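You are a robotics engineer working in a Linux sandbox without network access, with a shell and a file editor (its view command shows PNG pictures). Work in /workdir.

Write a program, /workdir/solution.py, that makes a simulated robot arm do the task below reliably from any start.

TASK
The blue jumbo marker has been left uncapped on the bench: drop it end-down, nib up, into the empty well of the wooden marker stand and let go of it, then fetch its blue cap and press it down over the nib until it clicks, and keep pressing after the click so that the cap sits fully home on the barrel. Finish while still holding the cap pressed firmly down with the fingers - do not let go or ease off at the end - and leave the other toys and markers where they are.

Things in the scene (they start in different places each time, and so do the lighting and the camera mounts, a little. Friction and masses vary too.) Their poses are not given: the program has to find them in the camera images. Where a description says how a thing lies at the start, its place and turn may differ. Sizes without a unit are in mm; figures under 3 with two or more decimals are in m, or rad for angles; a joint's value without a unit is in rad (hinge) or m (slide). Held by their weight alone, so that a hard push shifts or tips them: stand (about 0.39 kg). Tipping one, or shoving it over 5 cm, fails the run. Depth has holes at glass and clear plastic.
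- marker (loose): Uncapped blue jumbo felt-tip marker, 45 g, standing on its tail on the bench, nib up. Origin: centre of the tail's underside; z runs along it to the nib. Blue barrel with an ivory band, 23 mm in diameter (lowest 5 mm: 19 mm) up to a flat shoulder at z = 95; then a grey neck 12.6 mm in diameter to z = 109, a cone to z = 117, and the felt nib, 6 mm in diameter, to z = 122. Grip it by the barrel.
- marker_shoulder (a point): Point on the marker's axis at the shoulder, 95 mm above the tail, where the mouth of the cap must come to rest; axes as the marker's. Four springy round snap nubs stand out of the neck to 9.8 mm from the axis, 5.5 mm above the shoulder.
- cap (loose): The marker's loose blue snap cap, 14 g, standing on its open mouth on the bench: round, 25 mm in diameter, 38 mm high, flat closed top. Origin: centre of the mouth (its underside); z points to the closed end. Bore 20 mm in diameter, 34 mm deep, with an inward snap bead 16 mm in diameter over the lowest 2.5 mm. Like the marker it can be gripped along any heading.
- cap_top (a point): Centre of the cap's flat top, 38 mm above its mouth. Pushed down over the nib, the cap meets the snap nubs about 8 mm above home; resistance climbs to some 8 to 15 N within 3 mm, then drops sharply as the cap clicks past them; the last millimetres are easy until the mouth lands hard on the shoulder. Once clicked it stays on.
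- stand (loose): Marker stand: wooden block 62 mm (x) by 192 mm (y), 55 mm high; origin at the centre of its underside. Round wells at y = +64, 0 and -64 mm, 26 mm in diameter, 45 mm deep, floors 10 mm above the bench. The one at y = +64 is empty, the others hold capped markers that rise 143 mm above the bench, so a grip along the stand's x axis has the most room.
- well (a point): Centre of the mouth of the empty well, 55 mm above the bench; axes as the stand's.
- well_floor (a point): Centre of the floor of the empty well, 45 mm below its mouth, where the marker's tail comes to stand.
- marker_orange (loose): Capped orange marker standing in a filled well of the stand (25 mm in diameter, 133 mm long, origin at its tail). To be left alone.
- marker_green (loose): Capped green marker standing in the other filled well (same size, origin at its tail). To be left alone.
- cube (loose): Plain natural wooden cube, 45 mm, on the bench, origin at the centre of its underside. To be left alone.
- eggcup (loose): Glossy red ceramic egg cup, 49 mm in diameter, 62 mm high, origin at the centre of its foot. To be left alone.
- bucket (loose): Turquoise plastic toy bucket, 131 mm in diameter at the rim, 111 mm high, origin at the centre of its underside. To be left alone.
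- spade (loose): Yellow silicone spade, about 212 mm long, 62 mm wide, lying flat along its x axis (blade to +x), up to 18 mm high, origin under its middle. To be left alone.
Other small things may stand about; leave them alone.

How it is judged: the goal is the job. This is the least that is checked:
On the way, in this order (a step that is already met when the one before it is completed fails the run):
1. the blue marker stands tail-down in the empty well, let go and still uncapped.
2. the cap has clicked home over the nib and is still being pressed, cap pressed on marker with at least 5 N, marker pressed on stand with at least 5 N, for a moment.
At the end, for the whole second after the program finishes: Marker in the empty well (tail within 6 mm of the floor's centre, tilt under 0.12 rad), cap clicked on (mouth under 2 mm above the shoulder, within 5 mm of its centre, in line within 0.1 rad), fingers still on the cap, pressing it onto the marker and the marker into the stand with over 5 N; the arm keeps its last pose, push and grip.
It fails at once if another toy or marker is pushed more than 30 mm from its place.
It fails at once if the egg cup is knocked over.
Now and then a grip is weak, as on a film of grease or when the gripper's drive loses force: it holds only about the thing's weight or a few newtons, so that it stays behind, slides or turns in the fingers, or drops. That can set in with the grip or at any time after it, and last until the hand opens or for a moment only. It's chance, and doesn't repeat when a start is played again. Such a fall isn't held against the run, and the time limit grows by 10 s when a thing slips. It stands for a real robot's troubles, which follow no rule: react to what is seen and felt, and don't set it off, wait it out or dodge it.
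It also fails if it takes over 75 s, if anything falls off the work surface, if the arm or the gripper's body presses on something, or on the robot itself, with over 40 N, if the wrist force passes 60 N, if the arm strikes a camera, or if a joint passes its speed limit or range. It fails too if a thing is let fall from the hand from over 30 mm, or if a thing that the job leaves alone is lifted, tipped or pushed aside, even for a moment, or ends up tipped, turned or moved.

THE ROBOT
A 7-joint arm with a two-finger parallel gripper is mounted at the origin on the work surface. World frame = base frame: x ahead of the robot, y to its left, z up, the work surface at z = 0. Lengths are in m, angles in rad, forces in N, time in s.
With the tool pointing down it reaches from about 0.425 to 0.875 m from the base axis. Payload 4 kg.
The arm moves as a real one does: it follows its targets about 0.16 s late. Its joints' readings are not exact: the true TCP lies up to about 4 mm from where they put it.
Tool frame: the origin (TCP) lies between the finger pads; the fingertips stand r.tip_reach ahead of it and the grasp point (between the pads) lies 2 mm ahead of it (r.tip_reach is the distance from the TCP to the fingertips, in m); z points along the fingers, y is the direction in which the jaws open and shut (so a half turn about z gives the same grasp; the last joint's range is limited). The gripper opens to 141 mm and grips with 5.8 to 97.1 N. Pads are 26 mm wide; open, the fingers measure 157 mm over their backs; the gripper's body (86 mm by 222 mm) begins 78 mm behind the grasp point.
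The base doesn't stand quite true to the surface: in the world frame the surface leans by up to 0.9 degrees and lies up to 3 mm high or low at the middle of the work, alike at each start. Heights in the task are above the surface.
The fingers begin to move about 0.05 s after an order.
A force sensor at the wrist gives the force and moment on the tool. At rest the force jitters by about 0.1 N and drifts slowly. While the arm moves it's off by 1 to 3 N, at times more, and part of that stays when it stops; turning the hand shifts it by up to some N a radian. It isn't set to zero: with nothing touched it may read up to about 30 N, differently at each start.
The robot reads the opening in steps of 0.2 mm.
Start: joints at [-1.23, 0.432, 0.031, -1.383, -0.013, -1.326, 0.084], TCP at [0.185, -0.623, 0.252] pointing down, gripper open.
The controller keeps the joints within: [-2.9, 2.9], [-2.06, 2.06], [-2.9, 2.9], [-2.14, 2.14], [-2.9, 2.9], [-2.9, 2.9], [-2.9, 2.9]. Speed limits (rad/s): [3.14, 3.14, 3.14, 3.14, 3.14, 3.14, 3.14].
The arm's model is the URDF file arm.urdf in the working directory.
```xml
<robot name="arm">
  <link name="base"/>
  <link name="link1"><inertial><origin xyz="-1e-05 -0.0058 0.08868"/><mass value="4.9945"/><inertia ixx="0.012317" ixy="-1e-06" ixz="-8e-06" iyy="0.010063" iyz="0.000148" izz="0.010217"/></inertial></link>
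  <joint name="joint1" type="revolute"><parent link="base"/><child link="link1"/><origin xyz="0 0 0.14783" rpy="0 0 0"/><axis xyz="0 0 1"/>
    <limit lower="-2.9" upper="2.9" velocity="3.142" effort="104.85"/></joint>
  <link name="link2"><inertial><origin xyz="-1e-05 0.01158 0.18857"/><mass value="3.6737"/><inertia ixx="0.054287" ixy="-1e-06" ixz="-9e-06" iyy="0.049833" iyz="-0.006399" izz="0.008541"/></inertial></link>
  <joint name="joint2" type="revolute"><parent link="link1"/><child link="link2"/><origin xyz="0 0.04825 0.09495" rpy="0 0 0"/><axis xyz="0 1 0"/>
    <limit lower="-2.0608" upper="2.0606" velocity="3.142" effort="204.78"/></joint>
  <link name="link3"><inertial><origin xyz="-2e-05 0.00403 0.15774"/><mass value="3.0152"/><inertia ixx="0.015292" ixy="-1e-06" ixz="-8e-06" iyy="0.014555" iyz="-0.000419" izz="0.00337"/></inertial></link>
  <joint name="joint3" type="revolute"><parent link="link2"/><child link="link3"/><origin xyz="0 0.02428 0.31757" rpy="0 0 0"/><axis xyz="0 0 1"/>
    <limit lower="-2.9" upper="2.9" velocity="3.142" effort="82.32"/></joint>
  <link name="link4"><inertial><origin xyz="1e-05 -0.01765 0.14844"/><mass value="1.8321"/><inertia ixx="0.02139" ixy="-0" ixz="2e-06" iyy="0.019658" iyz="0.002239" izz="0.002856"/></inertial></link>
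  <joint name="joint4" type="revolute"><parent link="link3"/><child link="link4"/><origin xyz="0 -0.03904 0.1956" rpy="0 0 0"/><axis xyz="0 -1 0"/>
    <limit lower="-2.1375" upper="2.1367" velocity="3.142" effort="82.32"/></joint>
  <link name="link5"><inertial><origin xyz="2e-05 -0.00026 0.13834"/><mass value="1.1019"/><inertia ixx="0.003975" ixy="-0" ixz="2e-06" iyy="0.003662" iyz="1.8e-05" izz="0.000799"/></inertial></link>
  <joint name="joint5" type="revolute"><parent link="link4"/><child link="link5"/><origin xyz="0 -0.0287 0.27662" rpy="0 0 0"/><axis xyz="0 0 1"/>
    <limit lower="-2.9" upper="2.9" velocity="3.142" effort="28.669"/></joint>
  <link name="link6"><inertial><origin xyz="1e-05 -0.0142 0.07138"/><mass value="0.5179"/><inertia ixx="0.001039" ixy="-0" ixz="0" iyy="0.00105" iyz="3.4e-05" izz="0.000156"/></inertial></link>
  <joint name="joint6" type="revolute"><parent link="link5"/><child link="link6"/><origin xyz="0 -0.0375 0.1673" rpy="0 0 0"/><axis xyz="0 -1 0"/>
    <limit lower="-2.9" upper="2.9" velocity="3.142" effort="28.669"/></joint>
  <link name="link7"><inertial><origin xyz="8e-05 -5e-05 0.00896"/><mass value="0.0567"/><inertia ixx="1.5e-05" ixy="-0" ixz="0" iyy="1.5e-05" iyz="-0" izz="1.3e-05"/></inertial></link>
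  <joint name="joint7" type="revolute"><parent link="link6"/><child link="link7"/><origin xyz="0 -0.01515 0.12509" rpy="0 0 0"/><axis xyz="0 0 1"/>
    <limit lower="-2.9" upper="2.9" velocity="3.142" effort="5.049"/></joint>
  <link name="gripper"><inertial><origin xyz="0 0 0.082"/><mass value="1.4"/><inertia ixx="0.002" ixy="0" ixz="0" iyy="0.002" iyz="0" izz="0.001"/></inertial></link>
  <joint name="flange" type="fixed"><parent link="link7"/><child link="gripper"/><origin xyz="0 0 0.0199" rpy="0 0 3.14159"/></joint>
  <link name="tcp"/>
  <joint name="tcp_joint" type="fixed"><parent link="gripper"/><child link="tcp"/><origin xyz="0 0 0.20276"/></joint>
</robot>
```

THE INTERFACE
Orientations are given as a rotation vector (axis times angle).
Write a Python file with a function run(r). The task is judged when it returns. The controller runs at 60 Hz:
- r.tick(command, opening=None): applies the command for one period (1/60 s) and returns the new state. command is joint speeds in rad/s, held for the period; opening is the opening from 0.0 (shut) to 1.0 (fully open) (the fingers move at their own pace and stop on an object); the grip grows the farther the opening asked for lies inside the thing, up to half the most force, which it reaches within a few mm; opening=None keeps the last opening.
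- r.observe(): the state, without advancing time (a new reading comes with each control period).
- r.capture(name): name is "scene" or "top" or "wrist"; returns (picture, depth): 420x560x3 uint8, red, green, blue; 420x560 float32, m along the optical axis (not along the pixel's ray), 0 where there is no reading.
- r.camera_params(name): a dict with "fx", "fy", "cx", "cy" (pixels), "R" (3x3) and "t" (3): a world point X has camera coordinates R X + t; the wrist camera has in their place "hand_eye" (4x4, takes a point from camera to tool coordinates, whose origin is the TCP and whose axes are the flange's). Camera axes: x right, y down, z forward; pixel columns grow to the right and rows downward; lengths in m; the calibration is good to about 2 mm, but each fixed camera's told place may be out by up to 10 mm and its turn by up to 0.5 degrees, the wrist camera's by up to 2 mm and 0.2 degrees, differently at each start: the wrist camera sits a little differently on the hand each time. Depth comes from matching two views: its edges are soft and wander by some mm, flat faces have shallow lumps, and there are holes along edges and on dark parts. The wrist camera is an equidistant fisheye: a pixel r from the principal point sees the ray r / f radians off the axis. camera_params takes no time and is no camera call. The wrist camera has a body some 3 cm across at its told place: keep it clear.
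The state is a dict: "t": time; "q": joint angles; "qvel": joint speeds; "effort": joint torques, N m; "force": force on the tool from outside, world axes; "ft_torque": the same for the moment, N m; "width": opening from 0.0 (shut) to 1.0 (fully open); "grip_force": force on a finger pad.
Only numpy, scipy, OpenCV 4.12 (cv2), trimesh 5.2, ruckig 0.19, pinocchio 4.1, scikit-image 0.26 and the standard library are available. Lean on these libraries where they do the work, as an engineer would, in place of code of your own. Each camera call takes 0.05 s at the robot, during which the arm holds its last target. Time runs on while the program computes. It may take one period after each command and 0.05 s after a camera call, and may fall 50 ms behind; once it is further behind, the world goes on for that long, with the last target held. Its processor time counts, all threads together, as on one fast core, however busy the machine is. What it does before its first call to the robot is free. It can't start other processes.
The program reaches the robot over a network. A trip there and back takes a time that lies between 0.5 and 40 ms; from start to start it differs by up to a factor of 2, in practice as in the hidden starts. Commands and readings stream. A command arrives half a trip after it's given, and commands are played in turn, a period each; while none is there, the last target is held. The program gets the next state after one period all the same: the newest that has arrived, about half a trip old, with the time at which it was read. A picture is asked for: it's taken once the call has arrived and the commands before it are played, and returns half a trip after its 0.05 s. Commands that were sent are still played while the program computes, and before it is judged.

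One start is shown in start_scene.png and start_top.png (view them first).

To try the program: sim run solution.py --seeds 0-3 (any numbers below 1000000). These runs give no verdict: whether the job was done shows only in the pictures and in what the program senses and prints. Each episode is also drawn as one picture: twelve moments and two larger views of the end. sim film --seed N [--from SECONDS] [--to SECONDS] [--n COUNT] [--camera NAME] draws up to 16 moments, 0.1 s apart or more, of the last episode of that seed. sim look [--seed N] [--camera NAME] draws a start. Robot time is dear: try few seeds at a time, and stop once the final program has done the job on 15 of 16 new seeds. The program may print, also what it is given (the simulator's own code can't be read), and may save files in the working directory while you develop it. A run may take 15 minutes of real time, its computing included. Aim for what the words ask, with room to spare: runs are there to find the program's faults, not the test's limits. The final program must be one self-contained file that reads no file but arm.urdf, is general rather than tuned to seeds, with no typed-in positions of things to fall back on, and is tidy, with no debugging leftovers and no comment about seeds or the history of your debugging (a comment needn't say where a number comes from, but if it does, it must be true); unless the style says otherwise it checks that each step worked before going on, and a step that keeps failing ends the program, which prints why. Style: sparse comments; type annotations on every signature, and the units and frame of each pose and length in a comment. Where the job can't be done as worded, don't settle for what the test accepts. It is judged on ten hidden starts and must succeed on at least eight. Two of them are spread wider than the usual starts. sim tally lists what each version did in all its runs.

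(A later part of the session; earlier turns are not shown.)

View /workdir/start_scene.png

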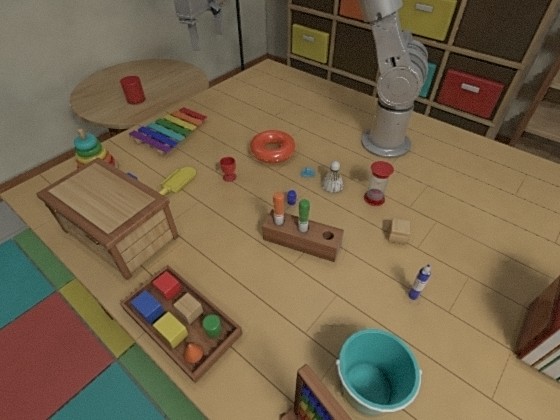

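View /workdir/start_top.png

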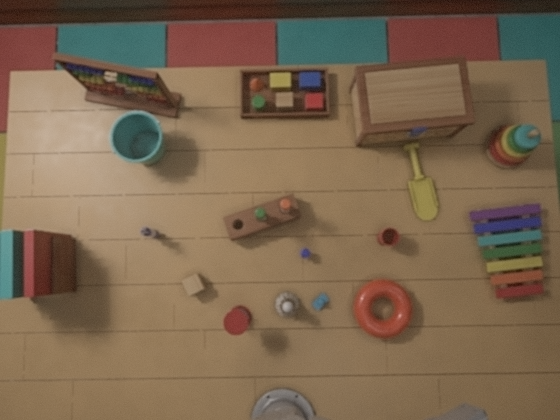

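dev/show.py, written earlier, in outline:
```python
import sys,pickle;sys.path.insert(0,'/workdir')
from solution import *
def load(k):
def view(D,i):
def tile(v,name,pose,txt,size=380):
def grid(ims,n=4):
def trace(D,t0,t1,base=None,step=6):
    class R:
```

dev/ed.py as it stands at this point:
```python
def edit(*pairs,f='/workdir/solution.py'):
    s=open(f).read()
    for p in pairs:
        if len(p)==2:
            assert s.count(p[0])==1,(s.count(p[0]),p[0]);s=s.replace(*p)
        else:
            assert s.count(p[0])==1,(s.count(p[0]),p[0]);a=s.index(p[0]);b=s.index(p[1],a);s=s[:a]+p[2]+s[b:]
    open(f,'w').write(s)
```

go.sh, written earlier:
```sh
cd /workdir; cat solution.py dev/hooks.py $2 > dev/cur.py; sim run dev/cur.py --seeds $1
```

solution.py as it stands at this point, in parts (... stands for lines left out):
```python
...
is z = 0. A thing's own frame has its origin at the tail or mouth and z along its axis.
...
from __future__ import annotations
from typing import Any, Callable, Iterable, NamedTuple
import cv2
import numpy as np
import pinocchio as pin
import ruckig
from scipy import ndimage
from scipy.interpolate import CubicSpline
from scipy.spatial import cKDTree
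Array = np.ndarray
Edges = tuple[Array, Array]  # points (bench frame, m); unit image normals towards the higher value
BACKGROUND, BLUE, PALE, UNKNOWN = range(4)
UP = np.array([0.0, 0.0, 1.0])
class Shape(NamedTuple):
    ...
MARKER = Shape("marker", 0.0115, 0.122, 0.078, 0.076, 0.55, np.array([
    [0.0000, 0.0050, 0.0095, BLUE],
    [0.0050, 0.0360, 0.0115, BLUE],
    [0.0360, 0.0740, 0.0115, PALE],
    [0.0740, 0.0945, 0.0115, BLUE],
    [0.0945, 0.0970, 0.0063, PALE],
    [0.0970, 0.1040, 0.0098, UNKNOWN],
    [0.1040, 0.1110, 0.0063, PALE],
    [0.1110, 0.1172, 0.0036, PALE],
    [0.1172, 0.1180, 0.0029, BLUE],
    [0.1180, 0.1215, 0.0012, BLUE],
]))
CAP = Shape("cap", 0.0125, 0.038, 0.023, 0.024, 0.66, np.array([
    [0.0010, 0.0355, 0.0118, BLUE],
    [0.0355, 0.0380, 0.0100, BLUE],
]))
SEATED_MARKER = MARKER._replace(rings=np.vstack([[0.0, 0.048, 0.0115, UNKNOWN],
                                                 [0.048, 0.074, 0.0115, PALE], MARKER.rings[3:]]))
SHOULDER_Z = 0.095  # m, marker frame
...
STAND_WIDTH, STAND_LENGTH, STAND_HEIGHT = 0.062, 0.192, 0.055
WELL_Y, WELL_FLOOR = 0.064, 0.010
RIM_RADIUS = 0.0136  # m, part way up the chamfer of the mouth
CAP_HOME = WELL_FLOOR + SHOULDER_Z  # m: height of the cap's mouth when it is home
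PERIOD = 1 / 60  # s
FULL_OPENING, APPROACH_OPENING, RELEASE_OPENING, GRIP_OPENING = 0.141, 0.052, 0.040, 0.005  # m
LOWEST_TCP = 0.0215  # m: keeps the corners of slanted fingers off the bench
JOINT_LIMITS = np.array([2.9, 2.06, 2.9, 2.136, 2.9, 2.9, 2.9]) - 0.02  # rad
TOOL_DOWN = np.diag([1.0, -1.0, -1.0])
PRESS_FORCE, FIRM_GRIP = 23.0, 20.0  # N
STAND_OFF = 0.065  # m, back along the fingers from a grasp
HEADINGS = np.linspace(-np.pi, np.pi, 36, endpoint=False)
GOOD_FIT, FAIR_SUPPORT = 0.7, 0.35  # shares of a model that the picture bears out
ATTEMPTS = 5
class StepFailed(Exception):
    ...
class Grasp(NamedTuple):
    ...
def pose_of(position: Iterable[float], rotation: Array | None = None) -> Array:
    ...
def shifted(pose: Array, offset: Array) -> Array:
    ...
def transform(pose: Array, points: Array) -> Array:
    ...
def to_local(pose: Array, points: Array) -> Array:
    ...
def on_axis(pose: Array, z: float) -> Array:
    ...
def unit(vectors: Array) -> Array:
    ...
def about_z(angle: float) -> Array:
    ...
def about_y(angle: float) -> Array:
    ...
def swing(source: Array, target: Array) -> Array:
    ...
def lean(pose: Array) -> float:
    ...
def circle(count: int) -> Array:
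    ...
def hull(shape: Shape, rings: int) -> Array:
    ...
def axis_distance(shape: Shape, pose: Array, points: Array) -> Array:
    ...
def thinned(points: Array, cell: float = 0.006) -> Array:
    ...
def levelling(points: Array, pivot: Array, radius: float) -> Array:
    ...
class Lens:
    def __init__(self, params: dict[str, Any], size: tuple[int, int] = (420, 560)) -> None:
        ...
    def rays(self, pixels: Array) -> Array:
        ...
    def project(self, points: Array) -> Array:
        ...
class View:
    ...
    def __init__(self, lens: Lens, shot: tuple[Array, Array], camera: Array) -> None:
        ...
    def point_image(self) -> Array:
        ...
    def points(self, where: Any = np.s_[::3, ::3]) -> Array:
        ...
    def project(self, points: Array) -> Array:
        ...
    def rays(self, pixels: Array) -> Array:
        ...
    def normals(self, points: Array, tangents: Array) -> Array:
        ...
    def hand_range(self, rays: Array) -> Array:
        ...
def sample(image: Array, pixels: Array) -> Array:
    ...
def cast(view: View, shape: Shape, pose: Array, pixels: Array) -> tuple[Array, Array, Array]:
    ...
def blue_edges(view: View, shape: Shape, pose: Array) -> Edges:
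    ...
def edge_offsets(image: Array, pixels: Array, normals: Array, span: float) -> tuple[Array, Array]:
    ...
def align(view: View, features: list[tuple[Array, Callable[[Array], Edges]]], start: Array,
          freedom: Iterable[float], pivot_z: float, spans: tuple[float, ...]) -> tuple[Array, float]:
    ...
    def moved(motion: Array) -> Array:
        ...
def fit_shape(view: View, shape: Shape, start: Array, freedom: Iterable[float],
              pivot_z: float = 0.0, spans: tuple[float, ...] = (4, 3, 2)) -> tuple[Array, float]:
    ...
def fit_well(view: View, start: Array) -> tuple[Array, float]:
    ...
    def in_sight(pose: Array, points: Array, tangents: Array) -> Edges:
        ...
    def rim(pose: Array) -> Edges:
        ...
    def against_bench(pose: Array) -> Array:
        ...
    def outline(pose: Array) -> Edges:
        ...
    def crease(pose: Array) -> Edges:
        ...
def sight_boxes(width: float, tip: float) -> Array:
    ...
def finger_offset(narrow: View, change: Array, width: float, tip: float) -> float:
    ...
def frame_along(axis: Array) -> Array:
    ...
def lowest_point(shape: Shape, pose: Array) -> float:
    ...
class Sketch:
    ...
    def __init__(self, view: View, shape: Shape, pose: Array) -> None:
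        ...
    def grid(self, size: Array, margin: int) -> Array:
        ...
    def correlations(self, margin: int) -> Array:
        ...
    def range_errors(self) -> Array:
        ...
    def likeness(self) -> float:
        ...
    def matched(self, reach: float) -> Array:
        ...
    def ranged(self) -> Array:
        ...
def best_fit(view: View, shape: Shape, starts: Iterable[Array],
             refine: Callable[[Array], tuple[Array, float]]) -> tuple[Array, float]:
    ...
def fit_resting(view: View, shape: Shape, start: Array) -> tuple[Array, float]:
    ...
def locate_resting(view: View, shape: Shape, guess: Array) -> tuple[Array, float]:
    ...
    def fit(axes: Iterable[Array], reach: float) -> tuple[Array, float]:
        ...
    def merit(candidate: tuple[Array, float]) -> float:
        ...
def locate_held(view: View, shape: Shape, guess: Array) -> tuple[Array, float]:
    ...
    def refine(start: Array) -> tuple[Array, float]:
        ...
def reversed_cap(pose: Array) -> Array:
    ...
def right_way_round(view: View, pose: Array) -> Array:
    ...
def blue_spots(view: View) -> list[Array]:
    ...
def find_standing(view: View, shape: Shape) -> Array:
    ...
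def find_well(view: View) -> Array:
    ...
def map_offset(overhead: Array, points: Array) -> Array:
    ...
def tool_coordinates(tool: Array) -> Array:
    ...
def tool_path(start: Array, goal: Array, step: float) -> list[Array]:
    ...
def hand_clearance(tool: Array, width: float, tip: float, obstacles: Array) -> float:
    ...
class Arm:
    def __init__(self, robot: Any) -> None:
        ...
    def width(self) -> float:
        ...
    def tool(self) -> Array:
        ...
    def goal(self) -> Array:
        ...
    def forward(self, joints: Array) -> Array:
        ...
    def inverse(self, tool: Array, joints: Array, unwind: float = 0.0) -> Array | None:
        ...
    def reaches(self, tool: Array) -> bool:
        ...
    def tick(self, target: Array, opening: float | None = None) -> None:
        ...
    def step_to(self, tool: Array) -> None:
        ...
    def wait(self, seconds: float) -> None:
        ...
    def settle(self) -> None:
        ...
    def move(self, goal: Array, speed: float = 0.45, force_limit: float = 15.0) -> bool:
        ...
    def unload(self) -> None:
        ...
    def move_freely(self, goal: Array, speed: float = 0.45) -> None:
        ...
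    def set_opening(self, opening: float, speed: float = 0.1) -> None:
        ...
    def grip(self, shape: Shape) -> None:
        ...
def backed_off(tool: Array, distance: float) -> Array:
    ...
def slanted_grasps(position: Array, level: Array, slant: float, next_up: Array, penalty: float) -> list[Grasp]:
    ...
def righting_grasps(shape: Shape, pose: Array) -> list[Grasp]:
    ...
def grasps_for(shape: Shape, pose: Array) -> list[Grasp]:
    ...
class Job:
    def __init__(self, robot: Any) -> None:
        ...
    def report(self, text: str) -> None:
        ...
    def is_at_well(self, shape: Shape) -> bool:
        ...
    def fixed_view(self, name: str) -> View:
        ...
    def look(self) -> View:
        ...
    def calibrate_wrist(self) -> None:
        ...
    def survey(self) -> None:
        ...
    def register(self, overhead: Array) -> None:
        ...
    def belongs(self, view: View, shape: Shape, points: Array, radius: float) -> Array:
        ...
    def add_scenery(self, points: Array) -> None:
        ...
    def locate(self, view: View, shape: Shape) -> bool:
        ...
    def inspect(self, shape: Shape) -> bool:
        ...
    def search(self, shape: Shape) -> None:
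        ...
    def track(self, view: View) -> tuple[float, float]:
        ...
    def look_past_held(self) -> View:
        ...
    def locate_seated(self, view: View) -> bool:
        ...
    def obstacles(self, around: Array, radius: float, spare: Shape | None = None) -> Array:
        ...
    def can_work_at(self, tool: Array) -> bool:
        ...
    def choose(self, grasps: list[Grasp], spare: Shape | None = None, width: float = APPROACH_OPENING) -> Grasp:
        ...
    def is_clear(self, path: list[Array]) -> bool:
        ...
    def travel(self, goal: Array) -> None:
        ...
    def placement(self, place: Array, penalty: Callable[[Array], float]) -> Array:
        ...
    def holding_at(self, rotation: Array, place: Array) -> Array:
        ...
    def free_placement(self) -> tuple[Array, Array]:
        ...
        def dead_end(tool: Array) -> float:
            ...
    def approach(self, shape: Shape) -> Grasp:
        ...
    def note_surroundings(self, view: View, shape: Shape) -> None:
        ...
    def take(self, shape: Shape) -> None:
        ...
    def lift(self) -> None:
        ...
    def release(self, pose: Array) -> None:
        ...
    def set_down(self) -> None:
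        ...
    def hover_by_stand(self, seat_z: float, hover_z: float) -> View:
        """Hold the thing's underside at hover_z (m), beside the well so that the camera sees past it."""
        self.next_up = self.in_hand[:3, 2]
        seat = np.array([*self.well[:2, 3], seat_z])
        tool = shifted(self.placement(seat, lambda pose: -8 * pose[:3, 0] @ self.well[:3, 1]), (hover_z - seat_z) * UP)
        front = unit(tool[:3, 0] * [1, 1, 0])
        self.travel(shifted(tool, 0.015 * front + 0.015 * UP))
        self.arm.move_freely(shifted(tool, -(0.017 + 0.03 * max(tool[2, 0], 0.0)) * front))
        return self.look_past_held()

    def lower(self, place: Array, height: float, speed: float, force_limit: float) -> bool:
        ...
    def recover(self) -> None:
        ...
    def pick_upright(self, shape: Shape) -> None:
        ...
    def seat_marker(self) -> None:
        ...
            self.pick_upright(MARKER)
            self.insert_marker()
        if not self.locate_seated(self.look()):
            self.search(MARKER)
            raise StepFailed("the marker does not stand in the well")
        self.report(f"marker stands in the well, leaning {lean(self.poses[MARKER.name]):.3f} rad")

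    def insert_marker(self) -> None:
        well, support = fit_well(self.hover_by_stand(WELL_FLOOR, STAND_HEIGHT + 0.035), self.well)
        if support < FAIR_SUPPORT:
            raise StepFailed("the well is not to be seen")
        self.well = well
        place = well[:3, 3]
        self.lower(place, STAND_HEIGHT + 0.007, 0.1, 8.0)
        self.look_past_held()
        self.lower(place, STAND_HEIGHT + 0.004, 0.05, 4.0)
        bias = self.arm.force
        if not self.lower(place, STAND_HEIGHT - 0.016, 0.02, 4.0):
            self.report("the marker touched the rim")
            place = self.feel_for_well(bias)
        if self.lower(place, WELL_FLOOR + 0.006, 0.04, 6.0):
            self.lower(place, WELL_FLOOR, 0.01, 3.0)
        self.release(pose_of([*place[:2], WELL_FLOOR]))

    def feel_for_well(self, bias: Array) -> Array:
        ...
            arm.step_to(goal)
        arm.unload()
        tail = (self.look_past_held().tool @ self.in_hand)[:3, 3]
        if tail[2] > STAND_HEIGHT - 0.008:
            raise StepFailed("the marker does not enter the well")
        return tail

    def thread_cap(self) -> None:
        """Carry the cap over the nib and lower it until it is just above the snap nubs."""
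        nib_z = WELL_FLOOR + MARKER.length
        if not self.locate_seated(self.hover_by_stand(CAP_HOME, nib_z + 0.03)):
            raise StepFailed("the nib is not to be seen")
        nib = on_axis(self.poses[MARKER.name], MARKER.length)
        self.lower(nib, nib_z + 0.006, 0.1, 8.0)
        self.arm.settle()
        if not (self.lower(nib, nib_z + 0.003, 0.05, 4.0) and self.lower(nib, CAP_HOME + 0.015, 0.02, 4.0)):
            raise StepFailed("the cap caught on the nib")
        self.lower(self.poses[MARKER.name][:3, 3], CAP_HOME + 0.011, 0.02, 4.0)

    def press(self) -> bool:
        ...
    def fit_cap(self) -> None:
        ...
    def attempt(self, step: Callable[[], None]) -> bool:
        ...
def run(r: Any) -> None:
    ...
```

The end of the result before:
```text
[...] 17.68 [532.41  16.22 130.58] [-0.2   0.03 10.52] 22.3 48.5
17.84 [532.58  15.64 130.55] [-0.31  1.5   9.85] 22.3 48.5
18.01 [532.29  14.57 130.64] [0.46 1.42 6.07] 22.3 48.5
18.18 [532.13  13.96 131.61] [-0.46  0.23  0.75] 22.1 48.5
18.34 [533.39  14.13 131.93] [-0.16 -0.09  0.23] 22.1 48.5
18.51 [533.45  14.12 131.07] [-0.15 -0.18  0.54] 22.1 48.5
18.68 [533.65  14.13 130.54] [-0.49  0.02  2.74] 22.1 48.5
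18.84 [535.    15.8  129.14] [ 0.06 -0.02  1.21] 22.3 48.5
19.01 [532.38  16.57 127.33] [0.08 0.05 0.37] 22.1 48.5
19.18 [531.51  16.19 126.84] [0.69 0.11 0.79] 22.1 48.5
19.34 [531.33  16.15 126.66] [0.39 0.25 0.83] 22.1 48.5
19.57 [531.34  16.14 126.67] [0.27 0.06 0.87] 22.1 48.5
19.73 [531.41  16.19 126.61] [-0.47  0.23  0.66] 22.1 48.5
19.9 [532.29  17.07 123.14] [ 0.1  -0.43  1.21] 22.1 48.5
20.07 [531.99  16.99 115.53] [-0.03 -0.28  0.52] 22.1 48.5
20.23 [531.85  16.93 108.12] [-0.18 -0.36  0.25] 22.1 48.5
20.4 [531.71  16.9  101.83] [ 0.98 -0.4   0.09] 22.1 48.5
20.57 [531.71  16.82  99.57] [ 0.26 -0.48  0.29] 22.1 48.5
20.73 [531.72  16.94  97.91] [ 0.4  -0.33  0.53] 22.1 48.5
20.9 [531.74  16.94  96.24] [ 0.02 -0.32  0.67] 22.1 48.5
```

```bash
cd /workdir; cat > dev/t11.py <<'E'
from show import *
for k,t in ((13017,15.7),(27836,14.6),(59999,15.2),(78453,15.75)):
    D=load(k);L=D['log'];a=L[0]['force'][0]*3;print(k,'offset dir',about_z(a)[:2,0])
    T=np.array([s['t'] for s in L]);F=np.array([s['force'] for s in L]);M=np.array([s['ft_torque'] for s in L])
    b=(T>t-.85)&(T<t-.75);F=F-F[b].mean(0);M=M-M[b].mean(0)
    for t0 in np.arange(t-.4,t+.05,.08):
        m=(T>t0)&(T<t0+.06);f=F[m].mean(0);q=M[m].mean(0)
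        if f[2]>2.5:print('  ',f,q*1e3,*[1e3*np.array([z*f[0]-q[1],z*f[1]+q[0]])/f[2] for z in (-.074,-.277)])
E
python dev/t11.py
```

```text
13017 offset dir [-0.98 -0.2 ]
   [-0.66 -0.12  3.77] [  4.78 115.98   5.72] [-17.73   3.62] [18.04 10.06]
   [-2.36 -0.34 12.84] [  5.79 703.5   12.96] [-41.21   2.39] [-3.96  7.69]
   [-2.91 -0.33 13.52] [ -9.2  822.22  19.73] [-44.89   1.13] [-1.22  6.1 ]
   [-2.84 -0.29 13.19] [ -0.76 809.96  12.63] [-45.49   1.59] [-1.78  6.09]
   [-2.65 -0.35 13.13] [  4.26 805.14  13.11] [-46.42   2.31] [-5.5   7.77]
27836 offset dir [-0.31  0.95]
   [0.12 0.19 3.32] [-63.12  21.08   3.92] [ -9.01 -23.32] [-16.31 -35.16]
   [-0.81  0.16 11.1 ] [109.41 217.78   9.  ] [-14.24   8.8 ] [0.48 5.91]
   [-1.46  0.25 12.8 ] [156.42 388.02  15.74] [-21.87  10.8 ] [1.3  6.91]
   [-1.45  0.29 12.72] [150.36 385.86  13.25] [-21.9   10.14] [1.27 5.51]
   [-1.21  0.16 12.2 ] [118.47 291.6   10.58] [-16.57   8.74] [3.59 6.06]
59999 offset dir [0.79 0.61]
   [-0.21  0.25  2.74] [ 6.64 15.93  4.27] [-0.27 -4.29] [ 14.93 -22.69]
   [-0.45 -0.27 10.27] [-19.67  88.     2.43] [-5.33  0.  ] [3.54 5.27]
   [-1.32 -0.37 12.78] [ -4.59 342.07   4.13] [-19.09   1.81] [1.95 7.74]
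   [-1.27 -0.37 12.67] [-13.11 339.45   4.4 ] [-19.37   1.12] [0.98 7.01]
   [-1.24 -0.37 12.49] [-12.19 312.35   5.18] [-17.63   1.2 ] [2.6  7.15]
78453 offset dir [-0.98  0.2 ]
   [-0.94 -0.24  3.07] [-61.11 126.78  10.55] [-18.71 -14.08] [43.42  1.97]
```

```bash
cd /workdir; cat > dev/e12.py <<'E'
from ed import edit
edit(
('    def insert_marker','    def thread_cap','''    def aim_at_well(self) -> None:
        """Measure the well and the held marker in one view, and bring the tail over the mouth."""
        well, support = fit_well(self.hover_by_stand(WELL_FLOOR, STAND_HEIGHT + 0.035), self.well)
        if support < FAIR_SUPPORT:
            raise StepFailed("the well is not to be seen")
        self.well = well
        self.lower(well[:3, 3], STAND_HEIGHT + 0.007, 0.1, 8.0)
        self.look_past_held()

    def enter_well(self) -> Array:
        """Get the barrel into the mouth, probing around it if need be; returns the point where it went in."""
        centre, ring = np.zeros((1, 3)), 0.0017 * circle(6)[[0, 2, 4, 1, 3, 5]]  # m
        for nudges in (centre, np.vstack([centre, ring])):
            self.aim_at_well()
            for place in self.well[:3, 3] + nudges:
                self.lower(place, STAND_HEIGHT + 0.003, 0.05, 4.0)
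                if self.lower(place, STAND_HEIGHT - 0.016, 0.02, 5.0):
                    return place
                self.report("the marker touched the rim")
                self.lower(place, STAND_HEIGHT + 0.003, 0.05, 30.0)
                self.arm.settle()
        raise StepFailed("the marker does not enter the well")

    def insert_marker(self) -> None:
        place = self.enter_well()
        if self.lower(place, WELL_FLOOR + 0.006, 0.04, 6.0):
            self.lower(place, WELL_FLOOR, 0.01, 3.0)
        self.release(pose_of([*place[:2], WELL_FLOOR]))

'''),
('''        tool = shifted(self.placement(seat, lambda pose: -8 * pose[:3, 0] @ self.well[:3, 1]), (hover_z - seat_z) * UP)
''','''        seated = self.placement(seat, lambda pose: 8 * (1 - pose[:3, 0] @ self.well[:3, 1]))
        tool = shifted(seated, (hover_z - seat_z) * UP)
'''))
E
python dev/e12.py; sed -i 's/\.0028/.0022/;s/TMAX=26/TMAX=34/' dev/x.py; sh dev/go.sh 25,34 dev/x.py | grep -v '\^\|File\|Timeout\|cap'
```

```text
seed 25: ran (35.44 s, 0.49 s of it while the program computed)
  peaks (forces smoothed over 0.04 s; joint_speed as a share of its limit): {'wrist_N': 13.53, 'joint_speed': 0.57}
  printed:
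      1.2 s  wrist camera corrected by +2.8 mm
              well [571.9 -60.4] [2.  0.5] 0.83
      5.4 s     #4 locate marker [510.6   5.6   0. ] [  0.   0. 100.] True q0.77 q0.94 q0.79
      9.1 s     #5 track marker [510.3   5.4  11.4] [  0.2  -0.2 100. ] hand[ 0.3 -0.1 78.2] [0.1 0.3] q0.81
      9.1 s  marker lifted; it slid 0.5 mm and turned 0.00 rad
     12.3 s     #6 track marker [560.9 -73.9  89.6] [ -0.2  -0.1 100. ] hand[ 0.2 -0.2 78.7] [0.1 0.4] q0.90
              well [572.2 -61.8] [ 0.3 -1.4] 0.81
     13.4 s     #7 track marker [572.8 -58.6  61.9] [ -0.4  -0.2 100. ] hand[ 0.4 -0.2 78.9] [-0.2  0.3] q0.89
     14.6 s  the marker touched the rim
     18.1 s     #8 track marker [562.4 -71.7  90.2] [ -0.2   0.3 100. ] hand[ 0.1 -0.1 78.9] [0.1 0.3] q0.90
              well [571.6 -61.7] [-0.4 -2. ] 0.91
     19.2 s     #9 track marker [570.4 -62.5  62.1] [  0.3  -0.2 100. ] hand[ 0.1 -0.4 78.9] [0.1 0.5] q0.88
     23.8 s     #10 seated marker [571.2 -61.9  10. ] [  0.4   0.9 100. ] True q0.92
     23.8 s  marker stands in the well, leaning 0.010 rad
    ening / FULL_OPENING)
    
    saved 50087
seed 34: ran (35.44 s, 0.47 s of it while the program computed)
  peaks (forces smoothed over 0.04 s; joint_speed as a share of its limit): {'wrist_N': 6.42, 'joint_speed': 0.57}
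  printed:
      1.2 s  wrist camera corrected by +1.7 mm
              well [568.   72.6] [-2.6 -1.5] 0.91
      6.0 s     #4 locate marker [382.1 281.4   0. ] [  0.   0. 100.] True q0.86 q0.92 q0.81
      9.7 s     #5 track marker [382.1 281.3  10.9] [ -0.    0.1 100. ] hand[ 0.4 -0.1 78.8] [-0.  -0.1] q0.83
      9.7 s  marker lifted; it slid 1.0 mm and turned 0.00 rad
     13.1 s     #6 track marker [565.5  56.2  90.9] [ -0.3   0.2 100. ] hand[ 0.4 -0.2 79.2] [ 0.1 -0.1] q0.88
              well [570.3  73.4] [2.3 0.7] 0.78
     14.1 s     #7 track marker [572.2  73.8  62. ] [ -0.1  -0.2 100. ] hand[ 0.7  0.  79.4] [-0.3 -0.3] q0.80
     15.3 s  the marker touched the rim
     19.3 s     #8 track marker [569.3  56.9  90.6] [  0.3   0.3 100. ] hand[ 0.5 -0.2 79. ] [ 0. -0.] q0.87
              well [569.7  73.2] [-2.7 -0.5] 0.83
     20.3 s     #9 track marker [569.8  73.7  62. ] [ -0.2  -0.3 100. ] hand[ 0.7 -0.2 79.2] [-0.2 -0.1] q0.82
     24.9 s     #10 seated marker [570.   72.8  10. ] [ -0.4   0.4 100. ] True q0.88
     24.9 s  marker stands in the well, leaning 0.006 rad
    ening / FULL_OPENING)
    
    saved 27638
seed 25 drawn, picture: /workdir/pics/film_79_25.png
seed 34 drawn, picture: /workdir/pics/film_79_34.png
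2 run
```

```bash
cd /workdir; awk 'length>120{print FNR": "$0}' solution.py; md5sum solution.py; sim run solution.py --seeds 200-207 | tee f1.txt | grep -v 'corrected\|drawn'
```

```text
01a430dad836d8707d9706034492c629  solution.py
seed 200: ran (36.43 s, 0.55 s of it while the program computed)
  peaks (forces smoothed over 0.04 s; joint_speed as a share of its limit): {'wrist_N': 22.01, 'joint_speed': 0.46}
  printed:
      9.7 s  marker lifted; it slid 0.8 mm and turned 0.00 rad
     18.7 s  marker stands in the well, leaning 0.006 rad
     25.1 s  cap lifted; it slid 0.4 mm and turned 0.00 rad
     35.1 s  clicked at 8.4 N; pressing with 22.1 N, the cap's mouth -0.5 mm from home
     35.1 s  done: the cap is home and held down
seed 201: ran (46.57 s, 1.09 s of it while the program computed)
  peaks (forces smoothed over 0.04 s; joint_speed as a share of its limit): {'wrist_N': 21.73, 'joint_speed': 0.58}
  printed:
      9.3 s  marker lifted; it slid 10.4 mm and turned 0.04 rad
     10.9 s  seat_marker: the marker slipped in the fingers
     16.4 s  marker lifted; it slid 2.4 mm and turned 0.02 rad
     26.9 s  marker stands in the well, leaning 0.007 rad
     34.8 s  cap lifted; it slid 0.2 mm and turned 0.00 rad
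     45.3 s  clicked at 8.7 N; pressing with 21.9 N, the cap's mouth -0.4 mm from home
     45.3 s  done: the cap is home and held down
seed 202: ran (44.86 s, 0.62 s of it while the program computed)
  peaks (forces smoothed over 0.04 s; joint_speed as a share of its limit): {'wrist_N': 22.37, 'joint_speed': 0.47}
  printed:
      8.8 s  seat_marker: poor grip: 22.8 mm wide, 15 N
     14.5 s  marker lifted; it slid 0.5 mm and turned 0.01 rad
     27.2 s  marker stands in the well, leaning 0.007 rad
     33.5 s  cap lifted; it slid 0.4 mm and turned 0.00 rad
     43.5 s  clicked at 7.9 N; pressing with 21.9 N, the cap's mouth +0.3 mm from home
     43.5 s  done: the cap is home and held down
seed 203: ran (39.06 s, 0.58 s of it while the program computed)
  peaks (forces smoothed over 0.04 s; joint_speed as a share of its limit): {'wrist_N': 22.26, 'joint_speed': 0.57}
  printed:
      9.2 s  marker lifted; it slid 1.1 mm and turned 0.00 rad
     18.9 s  marker stands in the well, leaning 0.006 rad
     25.8 s  cap lifted; it slid 0.6 mm and turned 0.00 rad
     37.8 s  clicked at 8.6 N; pressing with 22.5 N, the cap's mouth -0.8 mm from home
     37.8 s  done: the cap is home and held down
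seed 204: ran (37.5 s, 0.78 s of it while the program computed)
  peaks (forces smoothed over 0.04 s; joint_speed as a share of its limit): {'wrist_N': 22.79, 'joint_speed': 0.3}
  printed:
      9.0 s  marker lifted; it slid 0.9 mm and turned 0.01 rad
     19.8 s  marker stands in the well, leaning 0.014 rad
     26.0 s  cap lifted; it slid 0.6 mm and turned 0.00 rad
     36.2 s  clicked at 8.8 N; pressing with 22.6 N, the cap's mouth -1.5 mm from home
     36.2 s  done: the cap is home and held down
seed 205: ran (39.7 s, 0.58 s of it while the program computed)
  peaks (forces smoothed over 0.04 s; joint_speed as a share of its limit): {'wrist_N': 21.88, 'joint_speed': 0.31}
  printed:
      9.0 s  marker lifted; it slid 2.8 mm and turned 0.02 rad
     19.4 s  marker stands in the well, leaning 0.002 rad
     27.1 s  cap lifted; it slid 0.3 mm and turned 0.00 rad
     38.4 s  clicked at 8.7 N; pressing with 21.9 N, the cap's mouth -1.1 mm from home
     38.4 s  done: the cap is home and held down
seed 206: ran (40.23 s, 1.02 s of it while the program computed)
  peaks (forces smoothed over 0.04 s; joint_speed as a share of its limit): {'wrist_N': 21.55, 'joint_speed': 0.33}
  printed:
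     10.8 s  marker lifted; it slid 1.6 mm and turned 0.01 rad
     21.8 s  marker stands in the well, leaning 0.012 rad
     28.2 s  cap lifted; it slid 0.0 mm and turned 0.00 rad
     38.9 s  clicked at 8.2 N; pressing with 22.2 N, the cap's mouth -0.4 mm from home
     38.9 s  done: the cap is home and held down
seed 207: ran (37.83 s, 0.62 s of it while the program computed)
  peaks (forces smoothed over 0.04 s; joint_speed as a share of its limit): {'wrist_N': 21.87, 'joint_speed': 0.59}
  printed:
      9.1 s  marker lifted; it slid 1.2 mm and turned 0.01 rad
     19.5 s  marker stands in the well, leaning 0.008 rad
     26.2 s  cap lifted; it slid 1.0 mm and turned 0.00 rad
     36.5 s  clicked at 8.4 N; pressing with 21.9 N, the cap's mouth +0.3 mm from home
     36.5 s  done: the cap is home and held down
8 run
```

```bash
cd /workdir; sim run solution.py --seeds 208-215 | tee f2.txt | grep -v 'corrected\|drawn'; python - <<'E'
import re,cv2,numpy as np
fs=re.findall(r'picture: (\S+)',open('f1.txt').read()+open('f2.txt').read())
rows=[]
for f in fs:
    im=cv2.imread(f);a=im[:225,:300].copy();b=im[450:675,900:];w=cv2.resize(im[870:980,225:335],(225,225),interpolation=cv2.INTER_CUBIC)
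    cv2.putText(w,f[-7:-4],(4,18),0,.6,(255,255,255),2);rows.append(np.hstack([a,b,w]))
cv2.imwrite('m.png',np.vstack([np.hstack(rows[i:i+2]) for i in range(0,16,2)]))
E
```

View /workdir/m.png

```text
seed 208: ran (39.93 s, 0.77 s of it while the program computed)
  peaks (forces smoothed over 0.04 s; joint_speed as a share of its limit): {'wrist_N': 22.25, 'joint_speed': 0.37}
  printed:
      9.1 s  marker lifted; it slid 1.7 mm and turned 0.01 rad
     20.2 s  marker stands in the well, leaning 0.007 rad
     28.1 s  cap lifted; it slid 0.7 mm and turned 0.00 rad
     38.6 s  clicked at 8.1 N; pressing with 22.1 N, the cap's mouth +0.6 mm from home
     38.6 s  done: the cap is home and held down
seed 209: ran (37.3 s, 0.72 s of it while the program computed)
  peaks (forces smoothed over 0.04 s; joint_speed as a share of its limit): {'wrist_N': 22.68, 'joint_speed': 0.53}
  printed:
      9.3 s  marker lifted; it slid 0.6 mm and turned 0.00 rad
     19.9 s  marker stands in the well, leaning 0.002 rad
     26.0 s  cap lifted; it slid 0.3 mm and turned 0.00 rad
     36.0 s  clicked at 8.3 N; pressing with 22.5 N, the cap's mouth -0.9 mm from home
     36.0 s  done: the cap is home and held down
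seed 210: ran (40.04 s, 0.59 s of it while the program computed)
  peaks (forces smoothed over 0.04 s; joint_speed as a share of its limit): {'wrist_N': 21.66, 'joint_speed': 0.47}
  printed:
      9.3 s  marker lifted; it slid 0.6 mm and turned 0.00 rad
     19.7 s  marker stands in the well, leaning 0.008 rad
     26.6 s  cap lifted; it slid 0.4 mm and turned 0.00 rad
     38.7 s  clicked at 8.6 N; pressing with 21.8 N, the cap's mouth +0.2 mm from home
     38.7 s  done: the cap is home and held down
seed 211: ran (37.88 s, 0.75 s of it while the program computed)
  peaks (forces smoothed over 0.04 s; joint_speed as a share of its limit): {'wrist_N': 22.06, 'joint_speed': 0.58}
  printed:
      9.1 s  marker lifted; it slid 1.2 mm and turned 0.01 rad
     19.0 s  marker stands in the well, leaning 0.007 rad
     25.8 s  cap lifted; it slid 0.4 mm and turned 0.00 rad
     36.6 s  clicked at 11.6 N; pressing with 22.0 N, the cap's mouth +0.1 mm from home
     36.6 s  done: the cap is home and held down
seed 212: ran (37.91 s, 0.63 s of it while the program computed)
  peaks (forces smoothed over 0.04 s; joint_speed as a share of its limit): {'wrist_N': 23.22, 'joint_speed': 0.59}
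  printed:
      8.9 s  marker lifted; it slid 1.6 mm and turned 0.01 rad
     19.1 s  marker stands in the well, leaning 0.005 rad
     25.7 s  cap lifted; it slid 0.3 mm and turned 0.00 rad
     36.6 s  clicked at 8.1 N; pressing with 23.2 N, the cap's mouth -1.0 mm from home
     36.6 s  done: the cap is home and held down
seed 213: ran (39.84 s, 0.63 s of it while the program computed)
  peaks (forces smoothed over 0.04 s; joint_speed as a share of its limit): {'wrist_N': 21.97, 'joint_speed': 0.44}
  printed:
      9.3 s  marker lifted; it slid 2.3 mm and turned 0.02 rad
     20.0 s  marker stands in the well, leaning 0.010 rad
     27.0 s  cap lifted; it slid 0.6 mm and turned 0.00 rad
     38.5 s  clicked at 8.7 N; pressing with 22.1 N, the cap's mouth +0.7 mm from home
     38.5 s  done: the cap is home and held down
seed 214: ran (41.06 s, 0.43 s of it while the program computed)
  peaks (forces smoothed over 0.04 s; joint_speed as a share of its limit): {'wrist_N': 21.99, 'joint_speed': 0.52}
  printed:
      9.4 s  marker lifted; it slid 0.7 mm and turned 0.00 rad
     18.7 s  marker stands in the well, leaning 0.007 rad
     24.2 s  fit_cap: poor grip: 24.9 mm wide, 10 N
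     30.2 s  cap lifted; it slid 0.5 mm and turned 0.00 rad
     39.8 s  clicked at 8.1 N; pressing with 22.0 N, the cap's mouth +0.2 mm from home
     39.8 s  done: the cap is home and held down
seed 215: ran (37.89 s, 0.56 s of it while the program computed)
  peaks (forces smoothed over 0.04 s; joint_speed as a share of its limit): {'wrist_N': 21.76, 'joint_speed': 0.58}
  printed:
      9.2 s  marker lifted; it slid 0.9 mm and turned 0.01 rad
     18.3 s  marker stands in the well, leaning 0.006 rad
     25.1 s  cap lifted; it slid 0.7 mm and turned 0.00 rad
     36.6 s  clicked at 8.4 N; pressing with 22.2 N, the cap's mouth -0.3 mm from home
     36.6 s  done: the cap is home and held down
8 run
```

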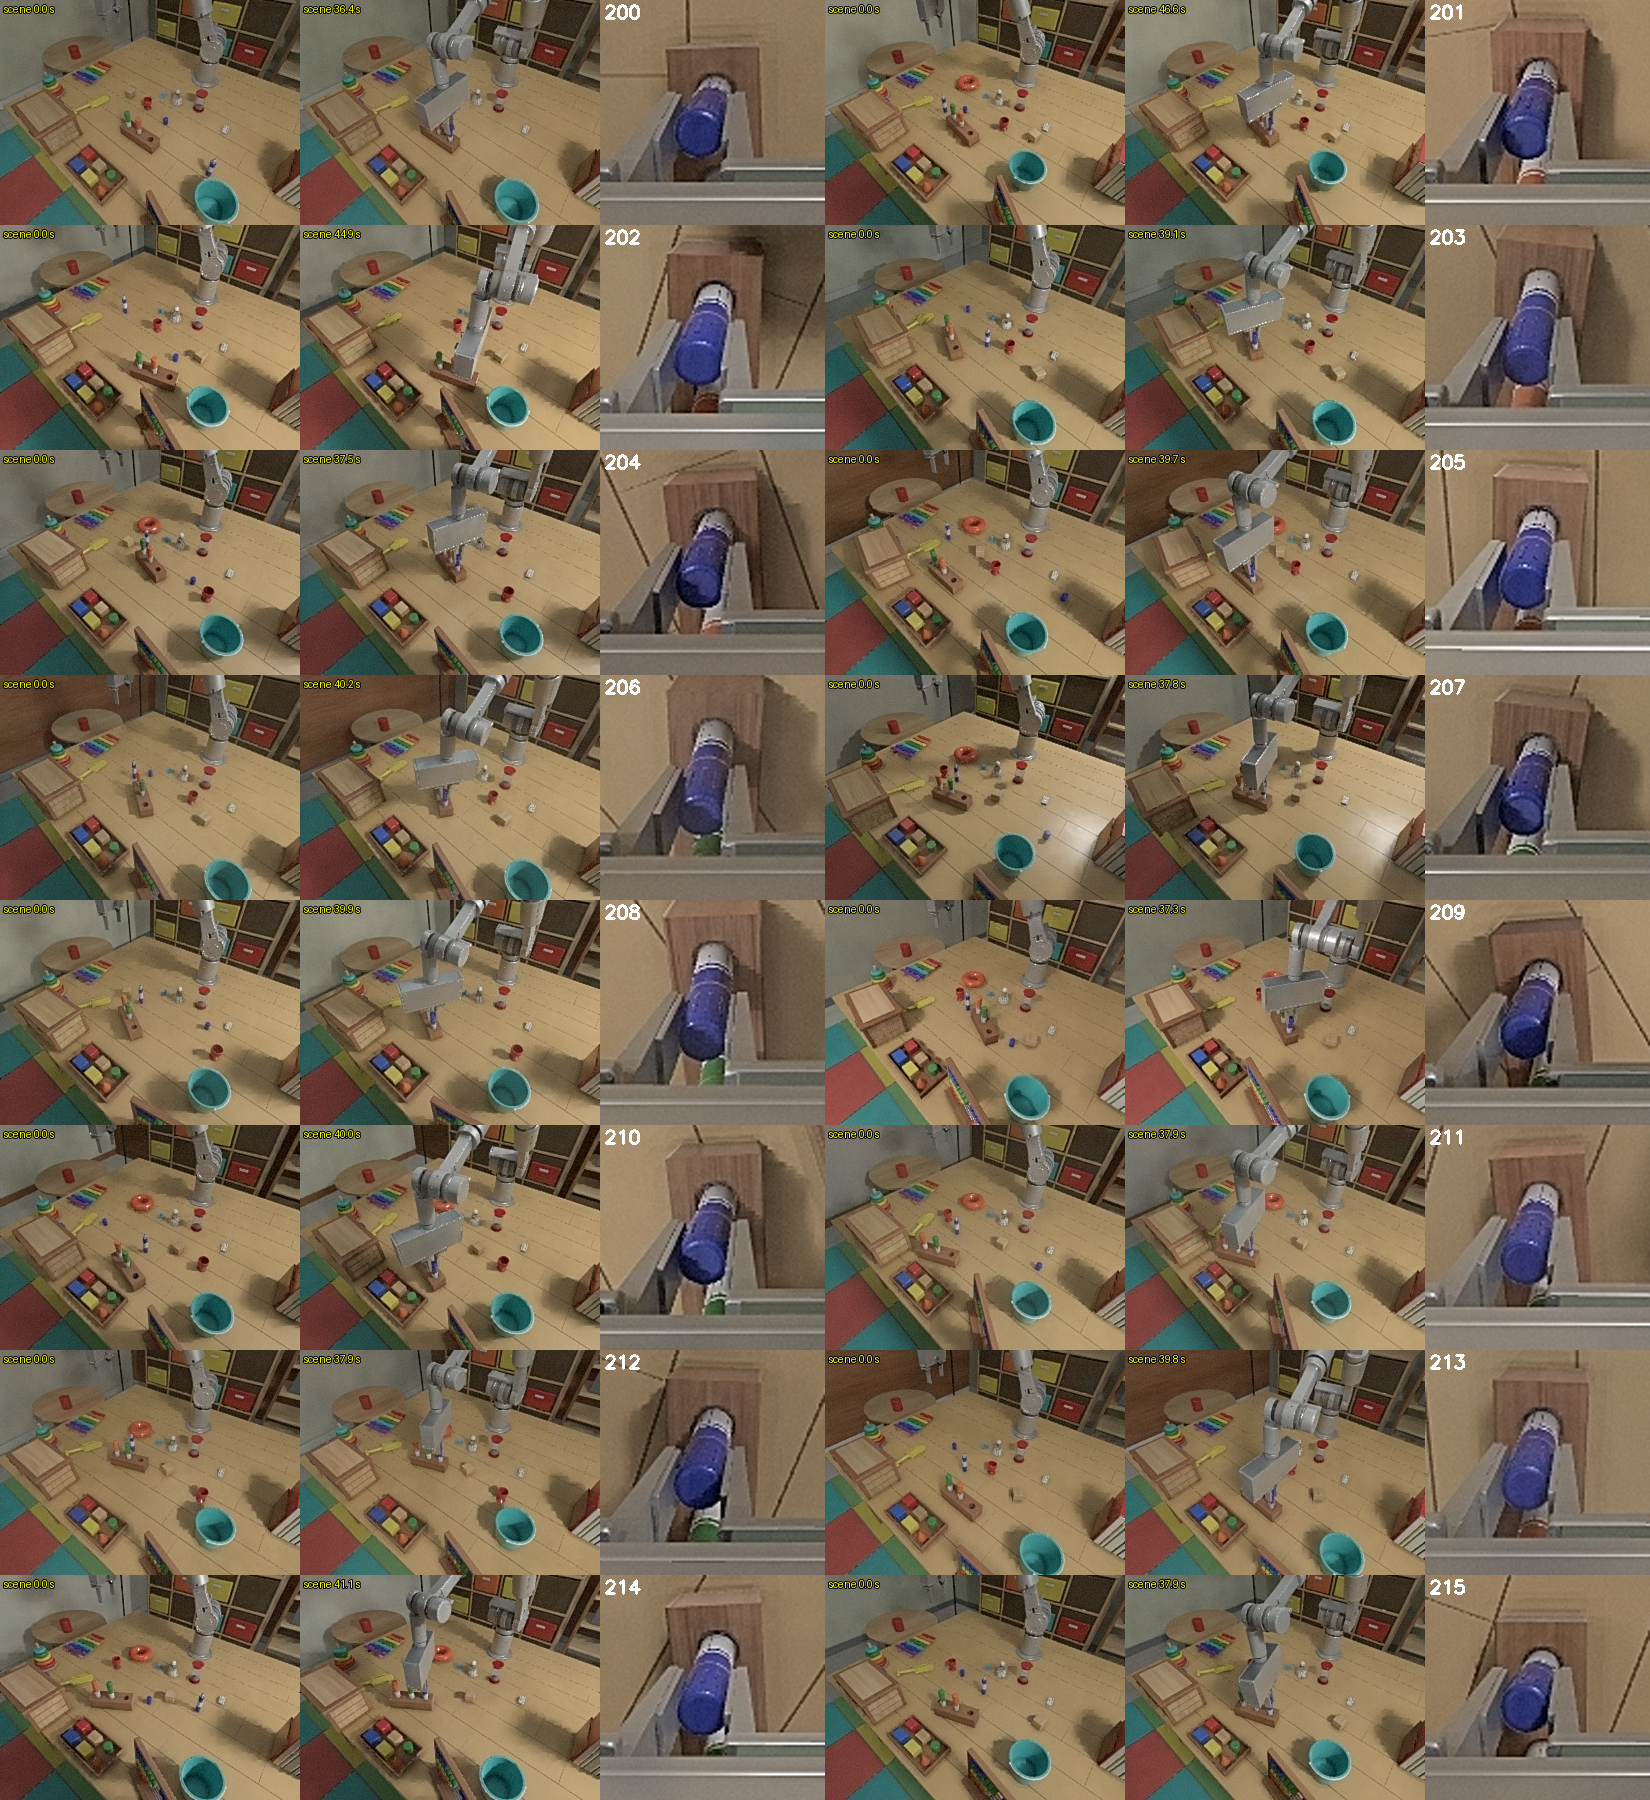

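```bash
cd /workdir; rm -rf data m.png o.txt st.txt f1.txt f2.txt __pycache__; md5sum solution.py; grep -n -i 'seed\|debug\|pickle\|open(' solution.py; sim tally | tail -8
```

```text
01a430dad836d8707d9706034492c629  solution.py
version 17, dev/cur.py: 1 runs, on seeds 11; peak wrist force 7 N, highest fall 60 mm, largest shift of a thing to be left alone 0 mm
version 18, dev/cur.py: 2 runs, on seeds 13-14; peak wrist force 4 N, highest fall 60 mm, largest shift of a thing to be left alone 0 mm
version 19, dev/cur.py: 1 runs, on seeds 7; peak wrist force 10 N, highest fall 116 mm, largest shift of a thing to be left alone 0 mm
version 20, solution.py: 8 runs, on seeds 100-107; peak wrist force 23 N, highest fall 1 mm, largest shift of a thing to be left alone 0 mm
version 21, dev/cur.py: 1 runs, on seeds 103; peak wrist force 6 N, highest fall 0 mm, largest shift of a thing to be left alone 0 mm
version 22, dev/cur.py: 3 runs, on seeds 25,34,103; peak wrist force 13 N, highest fall 0 mm, largest shift of a thing to be left alone 4 mm
version 23, dev/cur.py: 2 runs, on seeds 25,34; peak wrist force 14 N, highest fall 0 mm, largest shift of a thing to be left alone 0 mm
version 24, solution.py as it stands: 16 runs, on seeds 200-215; peak wrist force 23 N, highest fall 0 mm, largest shift of a thing to be left alone 1 mm
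```

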